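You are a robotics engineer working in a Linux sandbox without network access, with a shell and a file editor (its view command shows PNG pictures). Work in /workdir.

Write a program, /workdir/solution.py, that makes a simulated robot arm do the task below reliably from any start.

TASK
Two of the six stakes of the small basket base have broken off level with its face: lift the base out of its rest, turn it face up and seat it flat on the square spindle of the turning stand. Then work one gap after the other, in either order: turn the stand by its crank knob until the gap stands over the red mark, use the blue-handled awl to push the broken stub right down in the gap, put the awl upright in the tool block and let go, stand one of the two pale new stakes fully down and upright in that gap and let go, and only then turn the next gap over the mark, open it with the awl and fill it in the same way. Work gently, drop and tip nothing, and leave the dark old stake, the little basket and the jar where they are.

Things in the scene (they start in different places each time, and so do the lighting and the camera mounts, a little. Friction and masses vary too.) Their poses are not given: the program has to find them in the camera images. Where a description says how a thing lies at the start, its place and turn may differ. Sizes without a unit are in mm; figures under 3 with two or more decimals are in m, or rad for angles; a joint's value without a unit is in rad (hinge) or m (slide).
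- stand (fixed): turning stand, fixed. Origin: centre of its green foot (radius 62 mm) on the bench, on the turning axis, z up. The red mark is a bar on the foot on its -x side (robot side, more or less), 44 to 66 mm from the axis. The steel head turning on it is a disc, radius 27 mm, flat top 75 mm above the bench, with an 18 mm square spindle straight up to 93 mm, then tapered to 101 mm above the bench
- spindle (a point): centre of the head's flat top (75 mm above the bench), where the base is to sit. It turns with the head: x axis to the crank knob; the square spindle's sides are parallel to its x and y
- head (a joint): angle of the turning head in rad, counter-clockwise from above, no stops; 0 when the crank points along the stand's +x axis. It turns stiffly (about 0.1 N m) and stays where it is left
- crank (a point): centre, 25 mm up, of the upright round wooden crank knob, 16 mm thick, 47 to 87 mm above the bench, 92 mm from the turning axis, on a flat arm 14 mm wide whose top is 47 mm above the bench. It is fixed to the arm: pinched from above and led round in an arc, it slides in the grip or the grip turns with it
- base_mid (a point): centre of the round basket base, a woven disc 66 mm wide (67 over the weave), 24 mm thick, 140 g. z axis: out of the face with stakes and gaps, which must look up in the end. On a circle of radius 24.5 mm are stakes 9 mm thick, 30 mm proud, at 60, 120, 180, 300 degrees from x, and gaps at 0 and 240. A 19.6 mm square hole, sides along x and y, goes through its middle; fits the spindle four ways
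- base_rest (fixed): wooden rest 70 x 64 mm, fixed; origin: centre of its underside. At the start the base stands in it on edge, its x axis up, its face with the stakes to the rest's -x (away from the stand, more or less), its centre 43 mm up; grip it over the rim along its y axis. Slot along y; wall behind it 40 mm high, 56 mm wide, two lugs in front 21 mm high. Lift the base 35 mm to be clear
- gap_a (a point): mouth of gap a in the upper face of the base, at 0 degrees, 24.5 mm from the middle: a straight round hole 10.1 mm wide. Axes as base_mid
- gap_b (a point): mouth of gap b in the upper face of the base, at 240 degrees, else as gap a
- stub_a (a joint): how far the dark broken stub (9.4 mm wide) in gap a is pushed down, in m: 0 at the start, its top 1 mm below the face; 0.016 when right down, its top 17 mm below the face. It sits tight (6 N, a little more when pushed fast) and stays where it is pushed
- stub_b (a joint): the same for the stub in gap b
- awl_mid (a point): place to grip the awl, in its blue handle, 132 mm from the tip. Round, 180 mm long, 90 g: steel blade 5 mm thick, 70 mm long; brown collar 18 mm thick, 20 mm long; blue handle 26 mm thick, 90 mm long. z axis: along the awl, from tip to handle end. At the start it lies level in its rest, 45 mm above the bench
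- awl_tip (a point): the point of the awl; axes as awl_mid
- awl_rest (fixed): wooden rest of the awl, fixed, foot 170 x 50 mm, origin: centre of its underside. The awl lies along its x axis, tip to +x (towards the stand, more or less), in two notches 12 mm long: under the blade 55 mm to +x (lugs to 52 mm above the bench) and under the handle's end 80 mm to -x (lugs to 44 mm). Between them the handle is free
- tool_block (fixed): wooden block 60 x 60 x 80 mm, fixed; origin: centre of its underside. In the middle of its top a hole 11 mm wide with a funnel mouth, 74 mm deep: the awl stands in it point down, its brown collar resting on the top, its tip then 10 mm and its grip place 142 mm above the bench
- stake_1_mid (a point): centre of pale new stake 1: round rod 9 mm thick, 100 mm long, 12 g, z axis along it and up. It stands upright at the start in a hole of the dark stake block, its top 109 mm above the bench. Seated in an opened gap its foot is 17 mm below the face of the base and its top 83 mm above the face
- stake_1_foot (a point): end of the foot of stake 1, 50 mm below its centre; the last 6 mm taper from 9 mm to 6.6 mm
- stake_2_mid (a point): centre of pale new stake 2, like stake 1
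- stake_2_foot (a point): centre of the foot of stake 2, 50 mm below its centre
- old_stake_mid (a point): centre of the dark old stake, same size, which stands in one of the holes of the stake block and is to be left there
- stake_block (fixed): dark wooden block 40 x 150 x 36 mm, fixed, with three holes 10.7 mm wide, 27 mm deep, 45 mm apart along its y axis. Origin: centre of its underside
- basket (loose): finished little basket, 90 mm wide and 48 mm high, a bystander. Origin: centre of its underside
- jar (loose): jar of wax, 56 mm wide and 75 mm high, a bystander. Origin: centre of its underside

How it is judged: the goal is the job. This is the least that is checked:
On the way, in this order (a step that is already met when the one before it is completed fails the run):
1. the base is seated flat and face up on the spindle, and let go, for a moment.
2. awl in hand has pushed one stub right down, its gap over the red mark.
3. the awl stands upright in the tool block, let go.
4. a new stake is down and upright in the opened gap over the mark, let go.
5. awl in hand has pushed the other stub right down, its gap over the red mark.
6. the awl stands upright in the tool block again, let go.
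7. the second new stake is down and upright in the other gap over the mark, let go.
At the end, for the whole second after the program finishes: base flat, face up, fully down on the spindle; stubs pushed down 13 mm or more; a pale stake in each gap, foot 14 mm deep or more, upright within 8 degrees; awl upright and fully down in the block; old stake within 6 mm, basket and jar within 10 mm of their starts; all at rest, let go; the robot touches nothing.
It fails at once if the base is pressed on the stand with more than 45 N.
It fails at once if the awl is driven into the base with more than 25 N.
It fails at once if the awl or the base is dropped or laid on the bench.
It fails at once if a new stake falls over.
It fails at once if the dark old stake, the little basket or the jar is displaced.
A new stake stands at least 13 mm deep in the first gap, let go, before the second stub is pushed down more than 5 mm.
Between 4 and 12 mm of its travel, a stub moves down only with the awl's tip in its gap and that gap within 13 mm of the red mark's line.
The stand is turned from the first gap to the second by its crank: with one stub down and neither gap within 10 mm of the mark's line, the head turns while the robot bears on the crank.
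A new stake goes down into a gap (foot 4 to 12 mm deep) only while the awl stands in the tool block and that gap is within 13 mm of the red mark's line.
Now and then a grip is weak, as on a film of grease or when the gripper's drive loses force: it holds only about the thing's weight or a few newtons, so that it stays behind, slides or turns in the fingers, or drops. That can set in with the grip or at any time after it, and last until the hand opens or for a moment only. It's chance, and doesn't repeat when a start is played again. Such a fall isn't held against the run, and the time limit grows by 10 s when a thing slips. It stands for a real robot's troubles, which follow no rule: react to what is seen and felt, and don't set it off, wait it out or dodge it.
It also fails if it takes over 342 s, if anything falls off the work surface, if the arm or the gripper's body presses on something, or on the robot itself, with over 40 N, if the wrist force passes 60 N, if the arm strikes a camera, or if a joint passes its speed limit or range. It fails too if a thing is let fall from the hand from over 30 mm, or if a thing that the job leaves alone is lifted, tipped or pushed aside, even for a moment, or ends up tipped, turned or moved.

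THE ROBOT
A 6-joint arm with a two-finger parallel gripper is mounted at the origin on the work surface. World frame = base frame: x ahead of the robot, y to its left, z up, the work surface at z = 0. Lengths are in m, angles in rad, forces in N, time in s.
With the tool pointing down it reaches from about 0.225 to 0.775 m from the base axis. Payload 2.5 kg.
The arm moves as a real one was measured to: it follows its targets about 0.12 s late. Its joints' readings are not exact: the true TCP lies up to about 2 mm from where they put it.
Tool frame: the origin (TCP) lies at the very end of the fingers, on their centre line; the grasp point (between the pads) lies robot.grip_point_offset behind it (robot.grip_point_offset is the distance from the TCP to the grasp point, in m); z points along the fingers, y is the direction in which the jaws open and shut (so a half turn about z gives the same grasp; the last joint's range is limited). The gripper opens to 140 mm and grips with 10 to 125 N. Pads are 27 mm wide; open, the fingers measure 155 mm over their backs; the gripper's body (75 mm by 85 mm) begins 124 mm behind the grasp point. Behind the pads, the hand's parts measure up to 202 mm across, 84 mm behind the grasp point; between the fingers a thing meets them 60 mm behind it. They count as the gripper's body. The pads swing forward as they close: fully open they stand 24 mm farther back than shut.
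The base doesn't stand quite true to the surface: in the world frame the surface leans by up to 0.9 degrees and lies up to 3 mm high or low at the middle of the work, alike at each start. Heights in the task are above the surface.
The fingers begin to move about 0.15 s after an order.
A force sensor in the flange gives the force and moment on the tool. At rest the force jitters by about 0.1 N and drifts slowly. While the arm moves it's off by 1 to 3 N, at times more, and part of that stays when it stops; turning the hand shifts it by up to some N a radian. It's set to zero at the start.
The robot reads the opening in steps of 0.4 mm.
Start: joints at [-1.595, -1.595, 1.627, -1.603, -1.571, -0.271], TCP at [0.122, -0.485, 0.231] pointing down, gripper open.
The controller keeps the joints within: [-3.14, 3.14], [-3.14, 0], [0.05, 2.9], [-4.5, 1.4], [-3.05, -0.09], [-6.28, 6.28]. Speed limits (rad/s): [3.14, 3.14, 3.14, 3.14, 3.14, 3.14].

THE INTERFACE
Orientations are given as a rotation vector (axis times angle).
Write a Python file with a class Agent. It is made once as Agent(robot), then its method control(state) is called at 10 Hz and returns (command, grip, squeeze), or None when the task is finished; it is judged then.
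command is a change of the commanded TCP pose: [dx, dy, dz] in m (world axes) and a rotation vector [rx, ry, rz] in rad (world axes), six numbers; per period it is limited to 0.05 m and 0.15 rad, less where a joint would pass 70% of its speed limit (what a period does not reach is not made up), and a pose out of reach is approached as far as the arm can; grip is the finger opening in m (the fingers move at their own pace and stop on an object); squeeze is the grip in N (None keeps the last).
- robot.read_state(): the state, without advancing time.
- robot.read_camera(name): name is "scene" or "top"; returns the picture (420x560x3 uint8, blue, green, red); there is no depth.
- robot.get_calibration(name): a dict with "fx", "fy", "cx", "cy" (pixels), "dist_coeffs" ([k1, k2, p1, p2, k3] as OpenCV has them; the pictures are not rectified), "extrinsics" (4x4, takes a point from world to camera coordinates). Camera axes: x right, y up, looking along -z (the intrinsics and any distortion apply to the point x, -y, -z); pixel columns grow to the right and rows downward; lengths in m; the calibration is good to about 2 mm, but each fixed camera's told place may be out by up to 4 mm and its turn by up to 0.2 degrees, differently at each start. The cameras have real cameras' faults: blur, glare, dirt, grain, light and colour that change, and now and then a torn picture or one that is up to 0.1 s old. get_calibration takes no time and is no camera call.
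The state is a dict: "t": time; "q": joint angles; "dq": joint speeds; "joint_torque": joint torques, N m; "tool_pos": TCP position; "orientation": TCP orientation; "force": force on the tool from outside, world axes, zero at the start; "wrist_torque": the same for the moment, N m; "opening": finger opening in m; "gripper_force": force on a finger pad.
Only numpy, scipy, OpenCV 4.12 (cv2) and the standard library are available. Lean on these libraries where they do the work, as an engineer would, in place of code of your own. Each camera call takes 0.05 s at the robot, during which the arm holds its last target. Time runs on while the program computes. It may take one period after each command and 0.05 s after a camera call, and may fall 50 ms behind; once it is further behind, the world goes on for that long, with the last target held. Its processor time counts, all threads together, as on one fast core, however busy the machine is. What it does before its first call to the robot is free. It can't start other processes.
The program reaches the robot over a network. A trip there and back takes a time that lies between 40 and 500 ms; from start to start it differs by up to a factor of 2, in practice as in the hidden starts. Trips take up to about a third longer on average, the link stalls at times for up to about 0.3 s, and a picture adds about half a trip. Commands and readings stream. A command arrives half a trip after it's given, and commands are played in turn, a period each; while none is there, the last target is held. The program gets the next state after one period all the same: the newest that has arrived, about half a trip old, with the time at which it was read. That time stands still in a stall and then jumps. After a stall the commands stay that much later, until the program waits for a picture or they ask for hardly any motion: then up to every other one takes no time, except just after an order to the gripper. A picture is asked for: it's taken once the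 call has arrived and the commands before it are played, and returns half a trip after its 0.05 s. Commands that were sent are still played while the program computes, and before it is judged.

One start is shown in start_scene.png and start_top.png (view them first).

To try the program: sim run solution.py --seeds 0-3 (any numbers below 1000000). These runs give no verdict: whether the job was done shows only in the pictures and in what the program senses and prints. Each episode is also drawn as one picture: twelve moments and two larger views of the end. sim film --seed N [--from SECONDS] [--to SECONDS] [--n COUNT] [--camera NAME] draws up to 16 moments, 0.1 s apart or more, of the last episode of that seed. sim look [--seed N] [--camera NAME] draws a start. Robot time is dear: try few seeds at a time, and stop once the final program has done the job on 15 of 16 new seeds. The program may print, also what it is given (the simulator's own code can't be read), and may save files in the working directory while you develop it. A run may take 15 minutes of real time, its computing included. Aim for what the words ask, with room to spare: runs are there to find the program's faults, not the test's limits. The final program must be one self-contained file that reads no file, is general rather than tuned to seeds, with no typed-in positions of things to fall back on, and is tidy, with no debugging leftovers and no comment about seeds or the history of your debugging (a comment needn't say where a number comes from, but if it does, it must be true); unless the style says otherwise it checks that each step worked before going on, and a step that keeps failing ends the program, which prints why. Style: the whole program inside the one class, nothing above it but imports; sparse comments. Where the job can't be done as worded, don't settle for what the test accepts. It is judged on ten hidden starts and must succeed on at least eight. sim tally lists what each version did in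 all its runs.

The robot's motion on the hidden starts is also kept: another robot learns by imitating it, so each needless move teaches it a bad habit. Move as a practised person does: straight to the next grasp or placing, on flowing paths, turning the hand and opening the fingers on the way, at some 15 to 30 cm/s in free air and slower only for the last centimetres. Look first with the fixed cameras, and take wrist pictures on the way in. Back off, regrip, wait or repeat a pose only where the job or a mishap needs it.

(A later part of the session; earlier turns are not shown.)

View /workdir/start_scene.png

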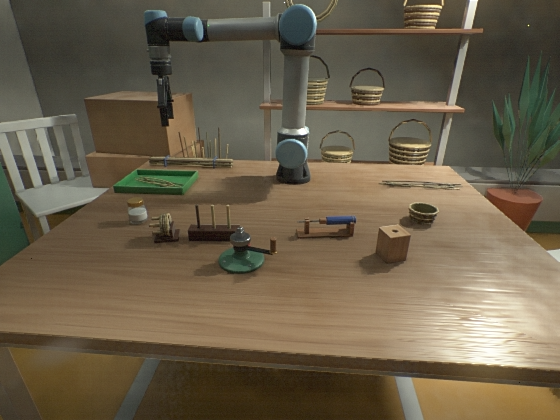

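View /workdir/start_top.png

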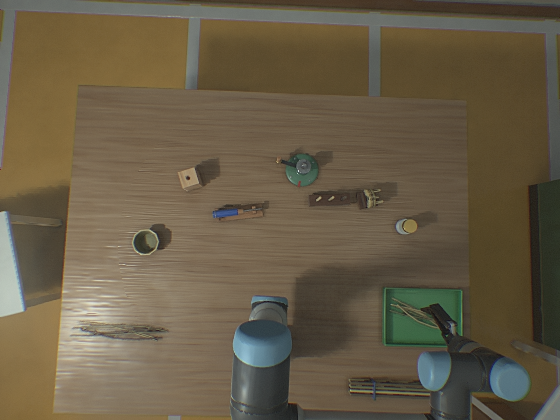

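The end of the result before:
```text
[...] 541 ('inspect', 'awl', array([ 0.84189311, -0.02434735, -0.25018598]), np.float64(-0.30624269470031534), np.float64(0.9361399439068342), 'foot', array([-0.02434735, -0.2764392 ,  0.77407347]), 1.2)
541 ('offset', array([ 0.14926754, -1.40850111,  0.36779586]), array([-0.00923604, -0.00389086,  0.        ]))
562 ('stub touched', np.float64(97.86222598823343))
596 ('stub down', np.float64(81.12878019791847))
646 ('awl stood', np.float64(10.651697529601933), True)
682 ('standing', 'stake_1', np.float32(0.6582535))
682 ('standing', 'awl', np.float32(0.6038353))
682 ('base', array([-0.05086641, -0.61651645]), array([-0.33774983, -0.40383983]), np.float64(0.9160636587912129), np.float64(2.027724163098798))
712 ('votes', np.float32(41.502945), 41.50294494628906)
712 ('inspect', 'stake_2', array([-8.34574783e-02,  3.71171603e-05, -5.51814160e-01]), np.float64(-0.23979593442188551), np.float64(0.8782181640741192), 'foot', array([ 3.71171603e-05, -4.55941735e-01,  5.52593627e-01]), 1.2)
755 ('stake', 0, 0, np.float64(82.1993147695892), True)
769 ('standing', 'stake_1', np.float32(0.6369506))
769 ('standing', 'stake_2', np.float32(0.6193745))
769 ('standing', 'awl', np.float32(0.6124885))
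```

```bash
cd /workdir && export OMP_NUM_THREADS=1; python dev/sn2.py 78969-11-15 84764-10-12 217-9-13 82979-10-12 81880-9-14 86132-9-14; cat dev/slip.py
```

View /workdir/pics/a.png

```text
import pickle,sys,numpy as np,cv2,time
sys.path.insert(0,'.');sys.path.insert(0,'dev')
from solution import Agent
from off import Fake
np.set_printoptions(precision=1,suppress=True,linewidth=220)
rng=np.random.default_rng(0); tiles=[]
for r in sys.argv[1:]:
    d=pickle.load(open('runs/r_%s.pkl'%r,'rb')); a=Agent(Fake(d)); done=set()
    print(r,'grain',{n:[round(float(np.median(abs(np.diff(np.float32(im)[170:280,150:410]@np.float32([-.5,1,-.5]),2)))),1) for _,m,im in d['pics'] if m==n][:10:3] for n in('top','scene')})
    for i,p,v in d['snaps'][1:]:
        p={n:np.float32(p[n]) for n in p}; a.pictures=lambda *k:p
        key=(v['held'],len(v.get('gaps',[])))
        if v['held'] and key not in done:
            done.add(key)
            def run(P):
                a.__dict__.update(pickle.loads(pickle.dumps(v))); a.shaken=False; a.in_hand=P@a.in_hand; N={}; a.note=lambda k,*x:N.__setitem__(k,x); a.inspect(tuple(p)); return N,a.in_hand
            t=time.time(); N,T0=run(np.eye(4)); t=time.time()-t; errs=[]
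            w=(*np.int32(a.project(a.cams['scene'],v['goal'][:3]))-(30,30),60,80)
            tiles.append(cv2.resize(np.hstack([np.clip(p['scene'][w[1]:w[1]+80,w[0]:w[0]+60],0,255),np.dstack([a.hue_votes(v['held'],p['scene'],w)*127+128]*3)]).astype('u1'),None,fx=3,fy=3,interpolation=cv2.INTER_NEAREST))
            for k in range(6):
                m=(4,4,8,8,16,16)[k]; P=a.pose((rng.normal()*m*.6,0,rng.normal()*m*.7),(0,rng.normal()*m*(.005 if v['held'][0]=='s' else .02),0))
                _,T=run(P); errs.append(np.linalg.norm((T-T0)[:3,3]) + 30*np.linalg.norm((T-T0)[:3,2]))
            I=N['inspect']; print('  %.1f'%v['state']['t'],I[0],'az%d'%np.degrees(v['goal'][3]),I[1],'%.1f deg q%.2f'%I[2:4],I[5],I[6],'votes',np.array(N['votes']),'%.2fs'%t,'errs',np.array(errs))
while len(tiles)%5: tiles.append(0*tiles[0])
cv2.imwrite('pics/a.png',np.vstack([np.hstack(tiles[i:i+5]) for i in range(0,len(tiles),5)]))
```

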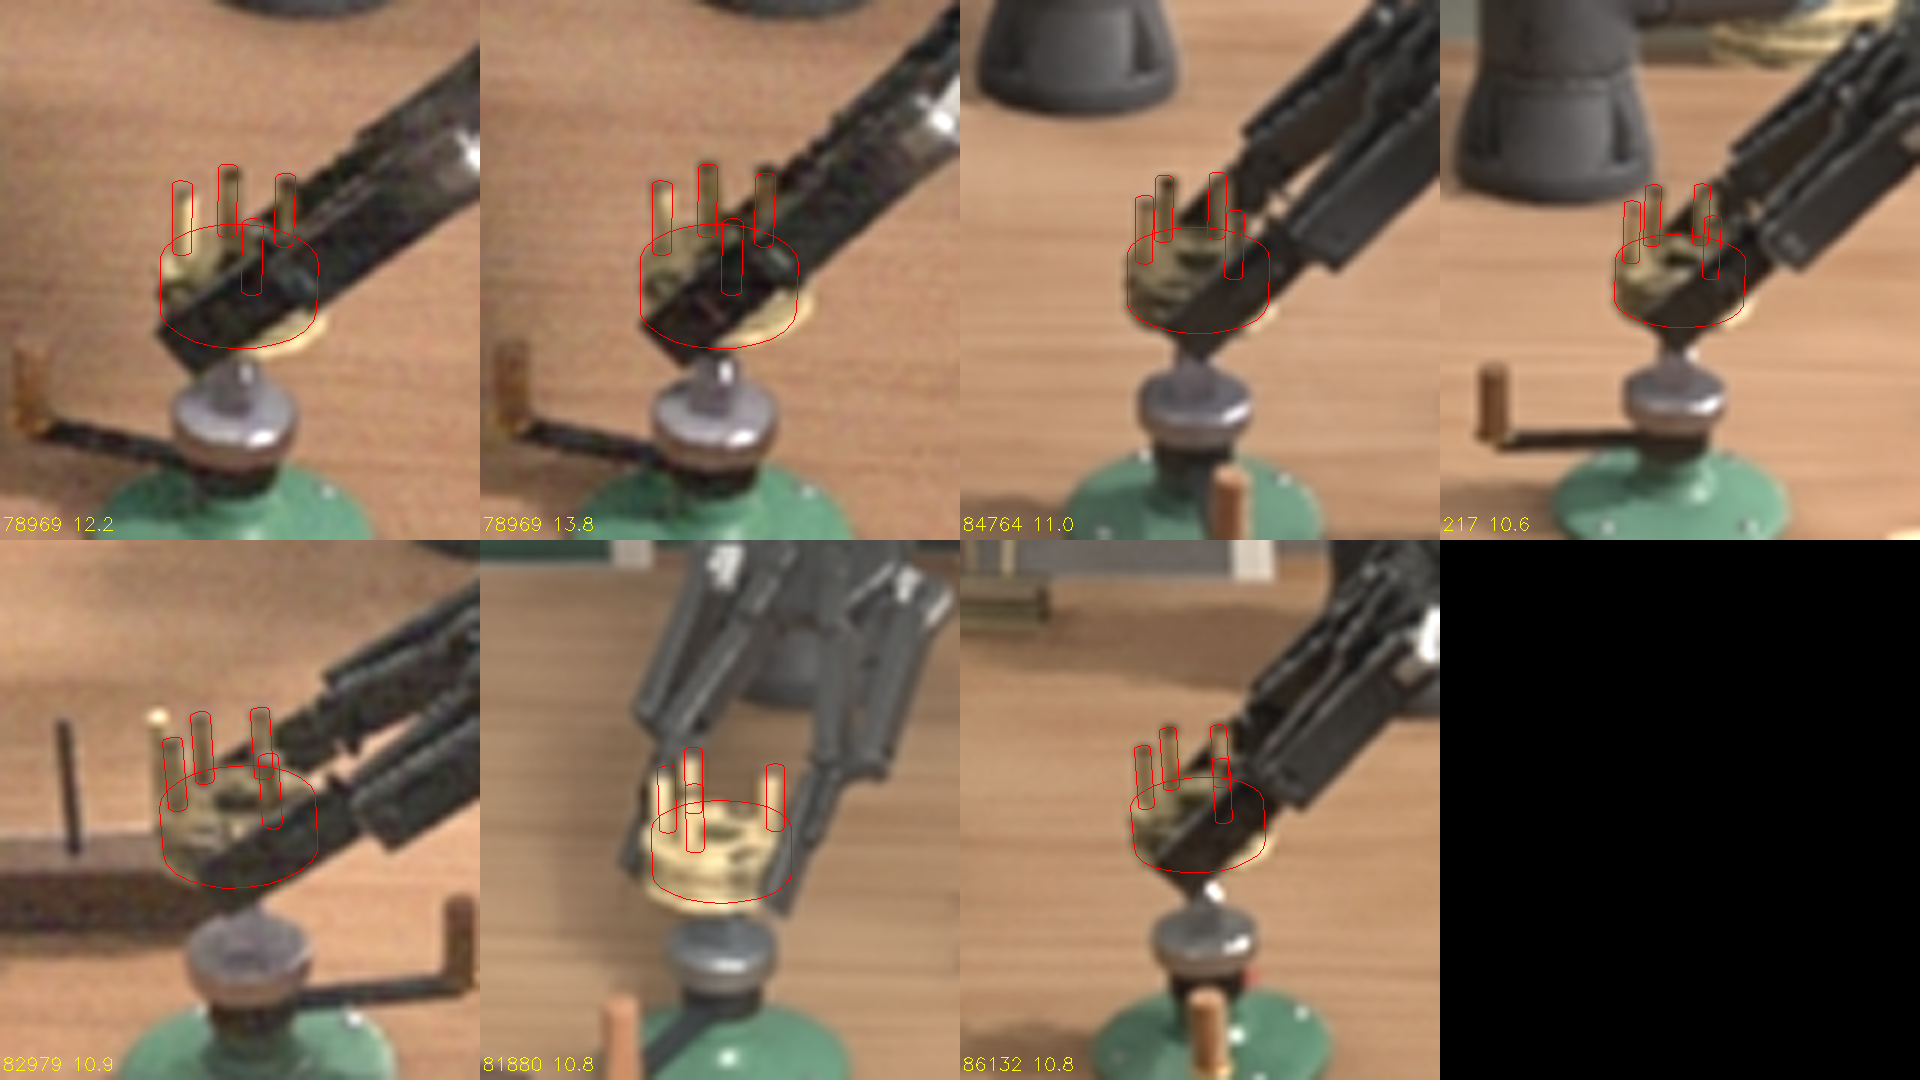

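```bash
cd /workdir && export OMP_NUM_THREADS=1; cat > dev/ft2.py <<'E'
import pickle,sys,numpy as np,cv2
t=[]
for arg in sys.argv[1:]:
    r,lo,hi=arg.split('-')
    d=pickle.load(open('runs/r_%s.pkl'%r,'rb'))
    for i,a,b in d['fits']:
        if i<len(d['log']) and float(lo)<=d['log'][i][0]['t']<=float(hi):
            c=np.zeros((64,128,3),np.uint8); h,w=a.shape[:2]; h=min(h,64); w=min(w,64)
            c[:h,:w]=np.clip(a,0,255)[:h,:w]; c[:h,64:64+w]=np.clip(b,0,255)[:h,:w]
            t.append(cv2.resize(c,None,fx=6,fy=6,interpolation=cv2.INTER_NEAREST))
while len(t)%2: t.append(0*t[0])
cv2.imwrite('pics/a.png',np.vstack([np.hstack(t[i:i+2]) for i in range(0,len(t),2)]))
E
python dev/ft2.py 78969-11-15 84764-10-12 217-9-13 82979-10-12 86132-9-14
```

View /workdir/pics/a.png

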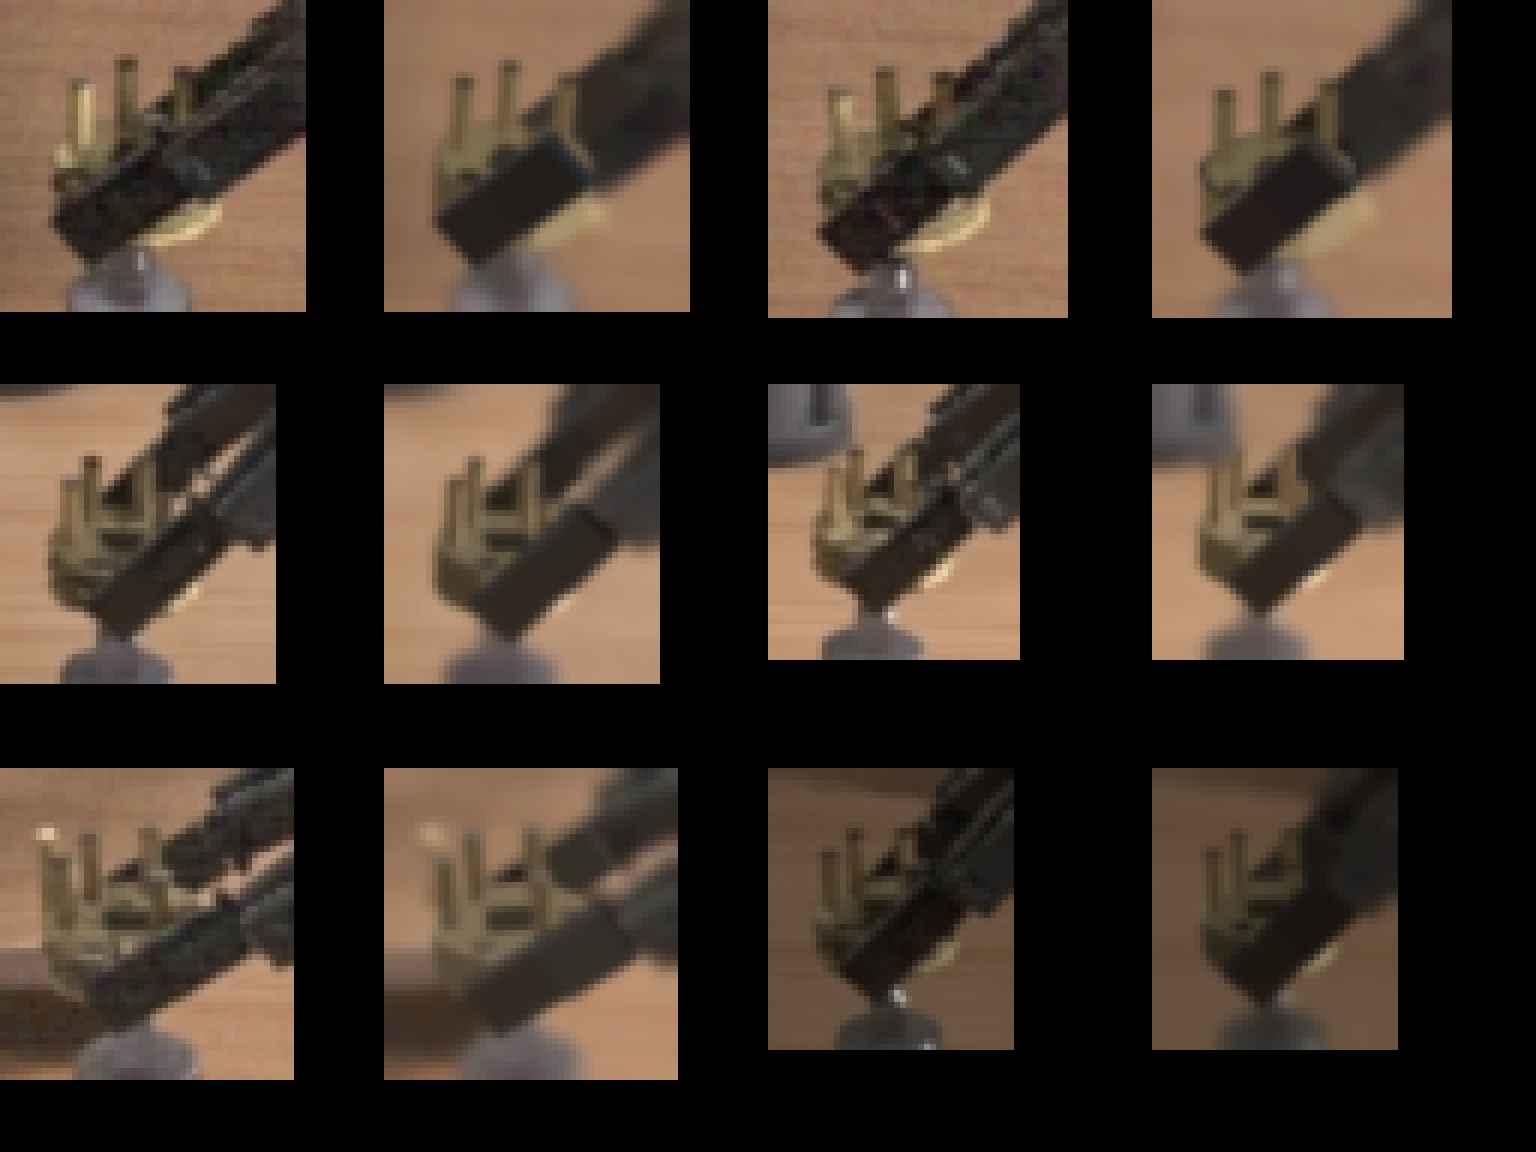

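```bash
cd /workdir && export OMP_NUM_THREADS=1; python dev/slip.py 78969 84764 217 82979 2>&1 | grep -v grain; python - <<'E'
s=open('solution.py').read()
old=s[s.index("        fingers = self.put(hand, self.finger_parts(self.WIDTH[name]))\n        neighbours"):s.index("        room = 1.2 if start")]
new='''        fingers, half = self.finger_parts(self.WIDTH[name]), self.WIDTH[name] / 2
        side = np.sign((np.linalg.inv(self.cams["scene"]["T"])[:3, 3] - hand[:3, 3]) @ hand[:3, 1])
        link = self.box("arm", (-14, 14), sorted((side * half, side * (half + 20))), (-90, -35), (0, 0, 0))
        neighbours = self.scenery([n for n in self.STAKES if self.stands(n)]) + self.put(hand, [link])
        start = self.find_in_hand(pics["scene"], neighbours + self.put(hand, fingers[:2] if side > 0 else fingers[2:]))
        fingers = self.put(hand, fingers)
'''
s=s.replace(old,new)
old=s[s.index('        near = "_a" if'):s.index("        window = (*np.int32(self.project(cam, hand[:3, 3])) - 75")]
s=s.replace(old,'')
s=s.replace('''        if name == "awl":
            return np.float32(np.clip((blue - green - 0.42) / 0.15, -1, 1))
        woody = cv2.erode(np.uint8((blue - red < 0.27) & (green - red < 0.22) & (green > -0.9)), np.ones((2, 2))) > 0
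''','''        woody = cv2.erode(np.uint8((blue - red < 0.27) & (green - red < 0.22) & (green > -0.9)), np.ones((2, 2))) > 0
        if name == "awl":
            return np.float32(np.clip((blue - green - 0.35) / 0.2, 0, 1) - woody)
''')
s=s.replace("(91.5, 25), (84, 3.5)]","(91.5, 25), (81, 3.5)]")
open('solution.py','w').write(s)
E
echo; python dev/slip.py 78969 84764 217 82979 81880 86132 2>&1 | grep -v grain
```

```text
  12.2 base az74 [-1.9  0.   4.8] 4.4 deg q0.57 [-0.5 -1.8 -4.9] 4 votes [213.  229.8] 0.17s errs [0.5 0.1 1.2 0.2 0.1 0.8]
  36.5 awl az89 [0.5 0.8 0.4] 0.1 deg q0.96 [-0.8 -0.3 -0.7] 1.2 votes [212.6 212.6] 0.11s errs [0.8 0.8 0.8 0.8 0.8 0.8]
  55.2 stake_1 az90 [-0.7 -0.  -0.4] 0.7 deg q0.91 [ 0.  -0.3  0.4] 1.2 votes [72.3 72.3] 0.05s errs [0.4 1.3 0.9 1.  1.1 1.3]
  73.2 awl az270 [ 0.  -0.9 -0. ] -0.4 deg q0.96 [-0.9 -0.8  0. ] 4 votes [204.7 222.4] 0.16s errs [0. 0. 0. 0. 0. 0.]
  92.1 stake_2 az270 [ 0.5 -0.  -0.4] -0.7 deg q0.82 [-0.  -0.6  0.4] 1.2 votes [72.3 72.3] 0.05s errs [ 1.6  1.4 10.5  1.6  1.1  1.5]
  11.0 base az99 [-2.3 -0.   1.5] 2.0 deg q0.97 [-0.1  0.7 -2.8] 1.2 votes [183.9 191.6] 0.13s errs [0.6 0.7 0.5 0.7 0.7 0.7]
  27.8 awl az270 [-1.4  0.1  1.7] -0.3 deg q0.95 [ 0.1 -0.5 -2.2] 1.2 votes [136.9 141.6] 0.10s errs [0.2 0.  0.2 0.1 0.2 0.2]
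  45.3 stake_1 az270 [ 0.5 -0.  -0.8] -0.3 deg q0.96 [-0.  -0.   0.8] 1.2 votes [43.7 43.9] 0.05s errs [0.9 1.1 0.9 0.8 0.9 1. ]
  62.7 awl az270 [ 1.  -0.   0.1] -0.6 deg q0.95 [-0.  -0.7  0.6] 4 votes [129.1 147.9] 0.15s errs [0. 0. 0. 0. 0. 0.]
  81.2 stake_2 az270 [ 1.4 -0.  -0.6] -1.0 deg q0.91 [-0.  -0.2  0.6] 1.2 votes [49.2 49.2] 0.05s errs [1.3 0.8 1.2 4.1 1.3 1.5]
  10.6 base az94 [-1.2 -0.   0.4] 0.5 deg q0.91 [-0.   0.6 -1.2] 1.2 votes [147.3 156.9] 0.12s errs [0.8 0.5 0.7 0.6 0.7 0.9]
  27.5 awl az270 [-0.7 -0.1  0.6] -0.2 deg q0.93 [-0.1 -0.6 -0.9] 1.2 votes [112.7 112.7] 0.09s errs [0.7 0.3 0.3 0.3 0.3 0.3]
  43.7 stake_1 az270 [-0.  -0.  -0.4] -0.3 deg q0.91 [-0.  -0.5  0.4] 1.2 votes [42.4 42.4] 0.05s errs [1.5 1.9 1.1 1.1 2.2 1.3]
  61.1 awl az270 [ 0.8 -0.  -0.3] -0.3 deg q0.94 [-0.  -0.3  0.8] 1.2 votes [111.4 114.6] 0.10s errs [0.1 0.1 0.1 0.2 0.1 0.1]
  79.3 stake_2 az270 [-0.1  0.  -0.6] -0.2 deg q0.88 [ 0.  -0.5  0.6] 1.2 votes [41.5 41.5] 0.05s errs [2.2 2.  1.6 1.9 1.7 2.2]
  10.9 base az102 [ 0.  -0.   0.2] -0.2 deg q0.88 [ 0.  -0.1 -0. ] 1.2 votes [285.  292.3] 0.13s errs [0.6 0.6 0.3 0.8 0.2 0.3]
  27.6 awl az270 [ 0.6 -1.4  1.2] -0.0 deg q0.95 [-1.4  1.2 -0.4] 1.2 votes [97.2 98. ] 0.11s errs [1.4 1.3 1.4 1.3 1.4 1.4]
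  44.2 stake_1 az270 [ 1.2 -0.  -0.3] -0.3 deg q0.91 [-0.   0.7  0.3] 1.2 votes [37.4 38.7] 0.05s errs [0.9 0.7 1.1 3.  0.7 1.1]
  62.2 awl az270 [ 0.6 -0.4 -0.4] -0.1 deg q0.94 [-0.4 -0.1  0.7] 1.2 votes [71.8 76. ] 0.12s errs [0.4 0.4 0.4 0.4 0.4 0.4]
  79.6 stake_2 az270 [ 1.  -0.  -0.4] -0.2 deg q0.93 [-0.   0.7  0.4] 1.2 votes [32.4 32.9] 0.05s errs [1.3 1.1 1.1 1.3 1.3 1.2]

  12.2 base az74 [-3.   0.   1.7] 0.6 deg q0.74 [ 0.2  0.9 -3.4] 4 votes [193.  208.6] 0.17s errs [0.1 0.3 0.7 0.4 0.5 0.2]
  36.5 awl az89 [0.5 0.8 0.4] 0.1 deg q0.96 [-0.8 -0.3 -0.7] 1.2 votes [230.4 233. ] 0.12s errs [0.1 0.8 0.8 0.3 0.8 0.8]
  55.2 stake_1 az90 [-0.7 -0.  -0.5] 0.7 deg q0.91 [ 0.  -0.3  0.5] 1.2 votes [72.3 72.3] 0.05s errs [0.4 1.3 0.9 0.8 1.1 1.2]
  73.2 awl az270 [ 0.  -0.9 -0. ] -0.4 deg q0.96 [-0.9 -0.8  0. ] 1.2 votes [229.6 242.6] 0.11s errs [0.9 0.3 0.9 0.9 0.9 0.9]
  92.1 stake_2 az270 [ 0.5 -0.  -0.4] -0.7 deg q0.83 [-0.  -0.6  0.4] 1.2 votes [72.3 72.3] 0.05s errs [ 1.5  1.3 10.4  1.8  1.1  1.7]
  11.0 base az99 [-2.4 -0.   1.5] 2.0 deg q0.97 [-0.1  0.7 -2.8] 1.2 votes [183.9 191.6] 0.14s errs [0.5 0.9 0.4 0.7 0.6 0.6]
  27.8 awl az270 [-1.4  0.1  1.7] -0.3 deg q0.95 [ 0.1 -0.5 -2.2] 1.2 votes [162.4 170.4] 0.11s errs [0.2 0.  0.1 0.1 0.1 0.1]
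  45.3 stake_1 az270 [ 0.5 -0.  -0.8] -0.3 deg q0.96 [-0.   0.   0.8] 1.2 votes [43.7 43.9] 0.05s errs [1.  1.2 0.8 1.1 0.9 0.9]
  62.7 awl az270 [ 1.  -0.   0.1] -0.6 deg q0.95 [-0.  -0.7  0.6] 4 votes [158.3 173. ] 0.17s errs [0.  0.1 0.1 0.  0.  0. ]
  81.2 stake_2 az270 [ 1.4 -0.  -0.6] -1.0 deg q0.91 [-0.  -0.2  0.6] 1.2 votes [49.2 49.2] 0.05s errs [1.3 1.  1.  4.2 1.3 1.6]
  10.6 base az94 [-1.2 -0.   0.4] 1.0 deg q0.92 [-0.   0.6 -1.2] 1.2 votes [145.7 154.9] 0.12s errs [0.5 0.5 0.8 0.4 0.6 0.4]
  27.5 awl az270 [-0.7 -0.1  0.6] -0.2 deg q0.93 [-0.1 -0.6 -0.9] 1.2 votes [135.9 136.8] 0.11s errs [0.6 0.3 1.  0.3 0.3 0.2]
  43.7 stake_1 az270 [-0.1 -0.  -0.3] -0.3 deg q0.90 [-0.  -0.6  0.3] 1.2 votes [42.4 42.4] 0.05s errs [1.6 1.6 1.4 1.  2.  1.4]
  61.1 awl az270 [ 0.9 -0.  -0.3] -0.3 deg q0.94 [-0.  -0.3  0.8] 1.2 votes [137.2 139.8] 0.10s errs [0.1 0.1 0.1 0.1 0.1 0.1]
  79.3 stake_2 az270 [-0.1 -0.  -0.4] -0.2 deg q0.88 [-0.  -0.4  0.4] 1.2 votes [41.5 41.5] 0.05s errs [2.5 2.1 1.6 2.  2.  2.3]
  10.9 base az102 [ 0.  -0.   0.2] -0.2 deg q0.89 [ 0.  -0.2 -0. ] 1.2 votes [285.  292.3] 0.13s errs [0.7 0.2 0.5 1.1 0.4 0.3]
  27.6 awl az270 [ 0.6 -1.4  1.2] 0.0 deg q0.95 [-1.4  1.2 -0.4] 1.2 votes [155.1 162.9] 0.12s errs [1.3 1.3 1.4 1.4 1.4 1.4]
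  44.2 stake_1 az270 [ 1.4 -0.  -0.3] -0.5 deg q0.93 [-0.   0.7  0.3] 1.2 votes [37.4 38.7] 0.05s errs [0.8 0.6 0.9 2.5 0.7 0.9]
  62.2 awl az270 [ 0.6 -0.4 -0.4] -0.1 deg q0.94 [-0.4 -0.1  0.7] 1.2 votes [143.1 143.7] 0.12s errs [0.4 0.2 0.5 0.5 0.5 0.5]
  79.6 stake_2 az270 [ 1.1 -0.  -0.5] -0.3 deg q0.94 [-0.   0.7  0.5] 1.2 votes [32.4 32.9] 0.05s errs [1.  1.1 1.  1.2 1.1 1. ]
  10.8 base az154 [ 5.2 -0.   5.5] -0.8 deg q0.92 [ 6.9 -3.3 -0.2] 4 votes [363.3 401.2] 0.17s errs [0.8 0.2 1.6 2.1 0.8 0.5]
  27.6 awl az270 [-0.2  1.8 -1.2] -0.0 deg q0.96 [ 1.8 -1.   0.7] 1.2 votes [178.1 178.1] 0.11s errs [1.8 1.8 1.8 1.8 1.8 1.8]
  47.1 stake_1 az270 [-1.8 -0.   0.9] -0.6 deg q0.98 [-0.  -2.7 -0.9] 4 votes [60.8 65.8] 0.07s errs [0.5 0.7 0.5 0.6 0.6 0.3]
  92.9 stake_2 az270 [-2.   0.  -0.4] -0.5 deg q0.98 [ 0.  -2.8  0.4] 4 votes [62.2 68.7] 0.07s errs [ 0.4  0.3  0.2 10.1  0.2 19.5]
  10.8 base az98 [-0.3  0.  -0.3] 1.0 deg q0.94 [-0.1  0.5 -0.1] 1.2 votes [149.5 150. ] 0.12s errs [ 0.2  0.2  0.2 12.6  0.3  0.3]
  26.8 awl az90 [-1.   0.1  1.8] -1.7 deg q0.96 [-0.1  5.8 -0.5] 1.2 votes [144.5 149. ] 0.11s errs [0.2 0.2 0.3 0.2 0.2 0.2]
  61.3 stake_1 az90 [ 0.3  0.  -1. ] 0.7 deg q0.89 [-0.  -1.5  1.1] 1.2 votes [53. 53.] 0.05s errs [2.5 1.2 7.2 3.6 1.8 2.3]
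  78.6 awl az270 [ 1.2 -0.  -0.3] -0.3 deg q0.96 [-0.  -0.1  1.1] 1.2 votes [143.2 143.2] 0.10s errs [0.2 0.2 0.2 0.2 0.2 0.2]
  110.3 stake_2 az270 [-0.6 -0.  -0.2] -0.3 deg q0.95 [-0.  -1.1  0.2] 1.2 votes [49.9 49.9] 0.05s errs [0.7 1.5 0.7 0.8 0.7 0.8]
```

```bash
cd /workdir && python - <<'E'
s=open('solution.py').read()
s=s.replace("if len(views) > 1 and room < 2:","if len(views) > 1 and quality > 0.8:")
open('solution.py','w').write(s)
E
cat > dev/drop.py <<'E'

_B2 = Agent
class Agent(_B2):
    PLAN = dict(DROPS)
    def control(s, st):
        r = super().control(st)
        if not hasattr(s, 'cnt'): s.cnt = {}; s.ov = 0
        if s.held:
            s.cnt[s.held] = s.cnt.get(s.held, 0) + 1
            if s.cnt[s.held] == s.PLAN.get(s.held): s.ov = 3; s.w = s.WIDTH[s.held] + 10; print('%.1f DROP' % st['t'], s.held, s.felt())
        if s.ov and r is not None:
            s.ov -= 1; return r[0], s.w / 1000, r[2]
        return r
E
cat > godrop.sh <<'E'
#!/bin/bash
cd /workdir; (cat solution.py dev/dbg.py; sed "s/DROPS/$2/" dev/drop.py) > dev/run.py; sim run dev/run.py --seeds $1
E
chmod +x godrop.sh; ./godrop.sh 7 "awl=9, stake_1=12"
```

```text
seed 7: ran (84.78 s, 5.2 s of it while the program computed)
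  peaks (forces smoothed over 0.04 s; joint_speed as a share of its limit): {'wrist_N': 7.0, 'joint_speed': 0.49}
  printed:
    6.3 hand [ 0. -3.  0.] [-0.3  -1.04  0.73] 0.95
    6.3 offset [-0.29 -1.    0.28] [-0.29 -1.    0.28]
    10.9 votes 267.27 268.33
    10.9 inspect base [-1.5  -0.01  0.55] 1.54 0.94 foot [-0.46  0.6  -1.53] 1.2
    /workdir/runs/r_65137.pkl
    15.2 base seated 89.07 True
    15.8 turn 42.99
    20.0 crank gave 0.29 1.41 [0.37 0.63 0.  ]
    20.0 offset [-0.41 -1.2   0.28] [-0.12 -0.2   0.  ]
    23.6 base [-0.7  -0.03] [-1.16 -0.49] 0.92 1.16
    25.1 DROP awl [406.29 220.83 102.6    1.79   0.38]
    Mishap: the awl slipped out of the fingers
    29.3 lying [0.93] [755.26 129.47   4.19]
    29.3 loose [ 0.05 -2.31  0.12 -0.48  0.32 -1.3 ] 0.97
    29.3 loose [ 0.06 -0.03  0.05 -0.02  0.   -0.05] 0.97
    29.3 found again awl [801.87 204.17  12.4 ] [-0.52 -0.85  0.01]
    35.8 base [-0.29 -0.14] [0.14 2.62] 0.61 1.01
    40.1 votes 189.37 200.48
    40.1 inspect awl [ 1.47  2.57 -0.61] -1.04 0.86 foot [ 2.57 -1.74  1.28] 1.2
    40.1 offset [ 1.28 -1.63  0.28] [ 1.69 -0.43  0.  ]
    Mishap: the awl slides in the fingers
    46.3 votes 131.95 131.95
    46.3 inspect awl [-0.69  0.   -1.81] -0.49 0.92 foot [ 0.   -2.86  0.67] 4
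    51.2 awl stood 5.9 False
    51.6 travel 0.05 25 764.96
    56.0 base [-0.56 -0.48] [-0.09 -2.92] 0.95 1.11
    59.5 votes 75.42 141.79
    59.5 inspect awl [10.65 -0.6  12.89] 0.14 0.87 foot [  0.6    1.26 -16.64] 4
    59.5 offset [ 1.57 -1.68  0.28] [ 0.29 -0.05  0.  ]
    60.9 votes 139.96 146.27
    60.9 inspect awl [-0.65 -0.09 -0.25] 0.1 0.87 foot [0.09 0.02 0.64] 1.2
    60.9 offset [ 1.61 -1.69  0.28] [ 0.04 -0.    0.  ]
    Mishap: the awl slides in the fingers
    67.1 votes 100.26 100.6
    67.1 inspect awl [ 1.62  0.   -0.9 ] 0.96 0.94 foot [-0.   -4.21 -0.53] 4
    71.8 awl stood 5.88 False
    74.2 base [-0.49 -0.48] [ 0.04 -0.06] 0.95 1.07
    77.7 votes 75.76 145.18
    77.7 inspect awl [ 9.48 -0.68 13.89] 0.04 0.86 foot [  0.68   3.03 -16.52] 4
    77.7 offset [ 1.91 -1.71  0.28] [ 0.29 -0.02  0.  ]
    79.1 votes 147.88 150.83
    79.1 inspect awl [ 0.08 -0.07 -0.43] -0.09 0.87 foot [ 0.07 -0.13  0.25] 1.2
    79.1 offset [ 1.94 -1.71  0.28] [ 0.03 -0.    0.  ]
    Mishap: the awl slides in the fingers
    Stopped: open_gap keeps failing: the awl slides in the fingers
seed 7 drawn, picture: /workdir/pics/film_31_7.png
1 run
```

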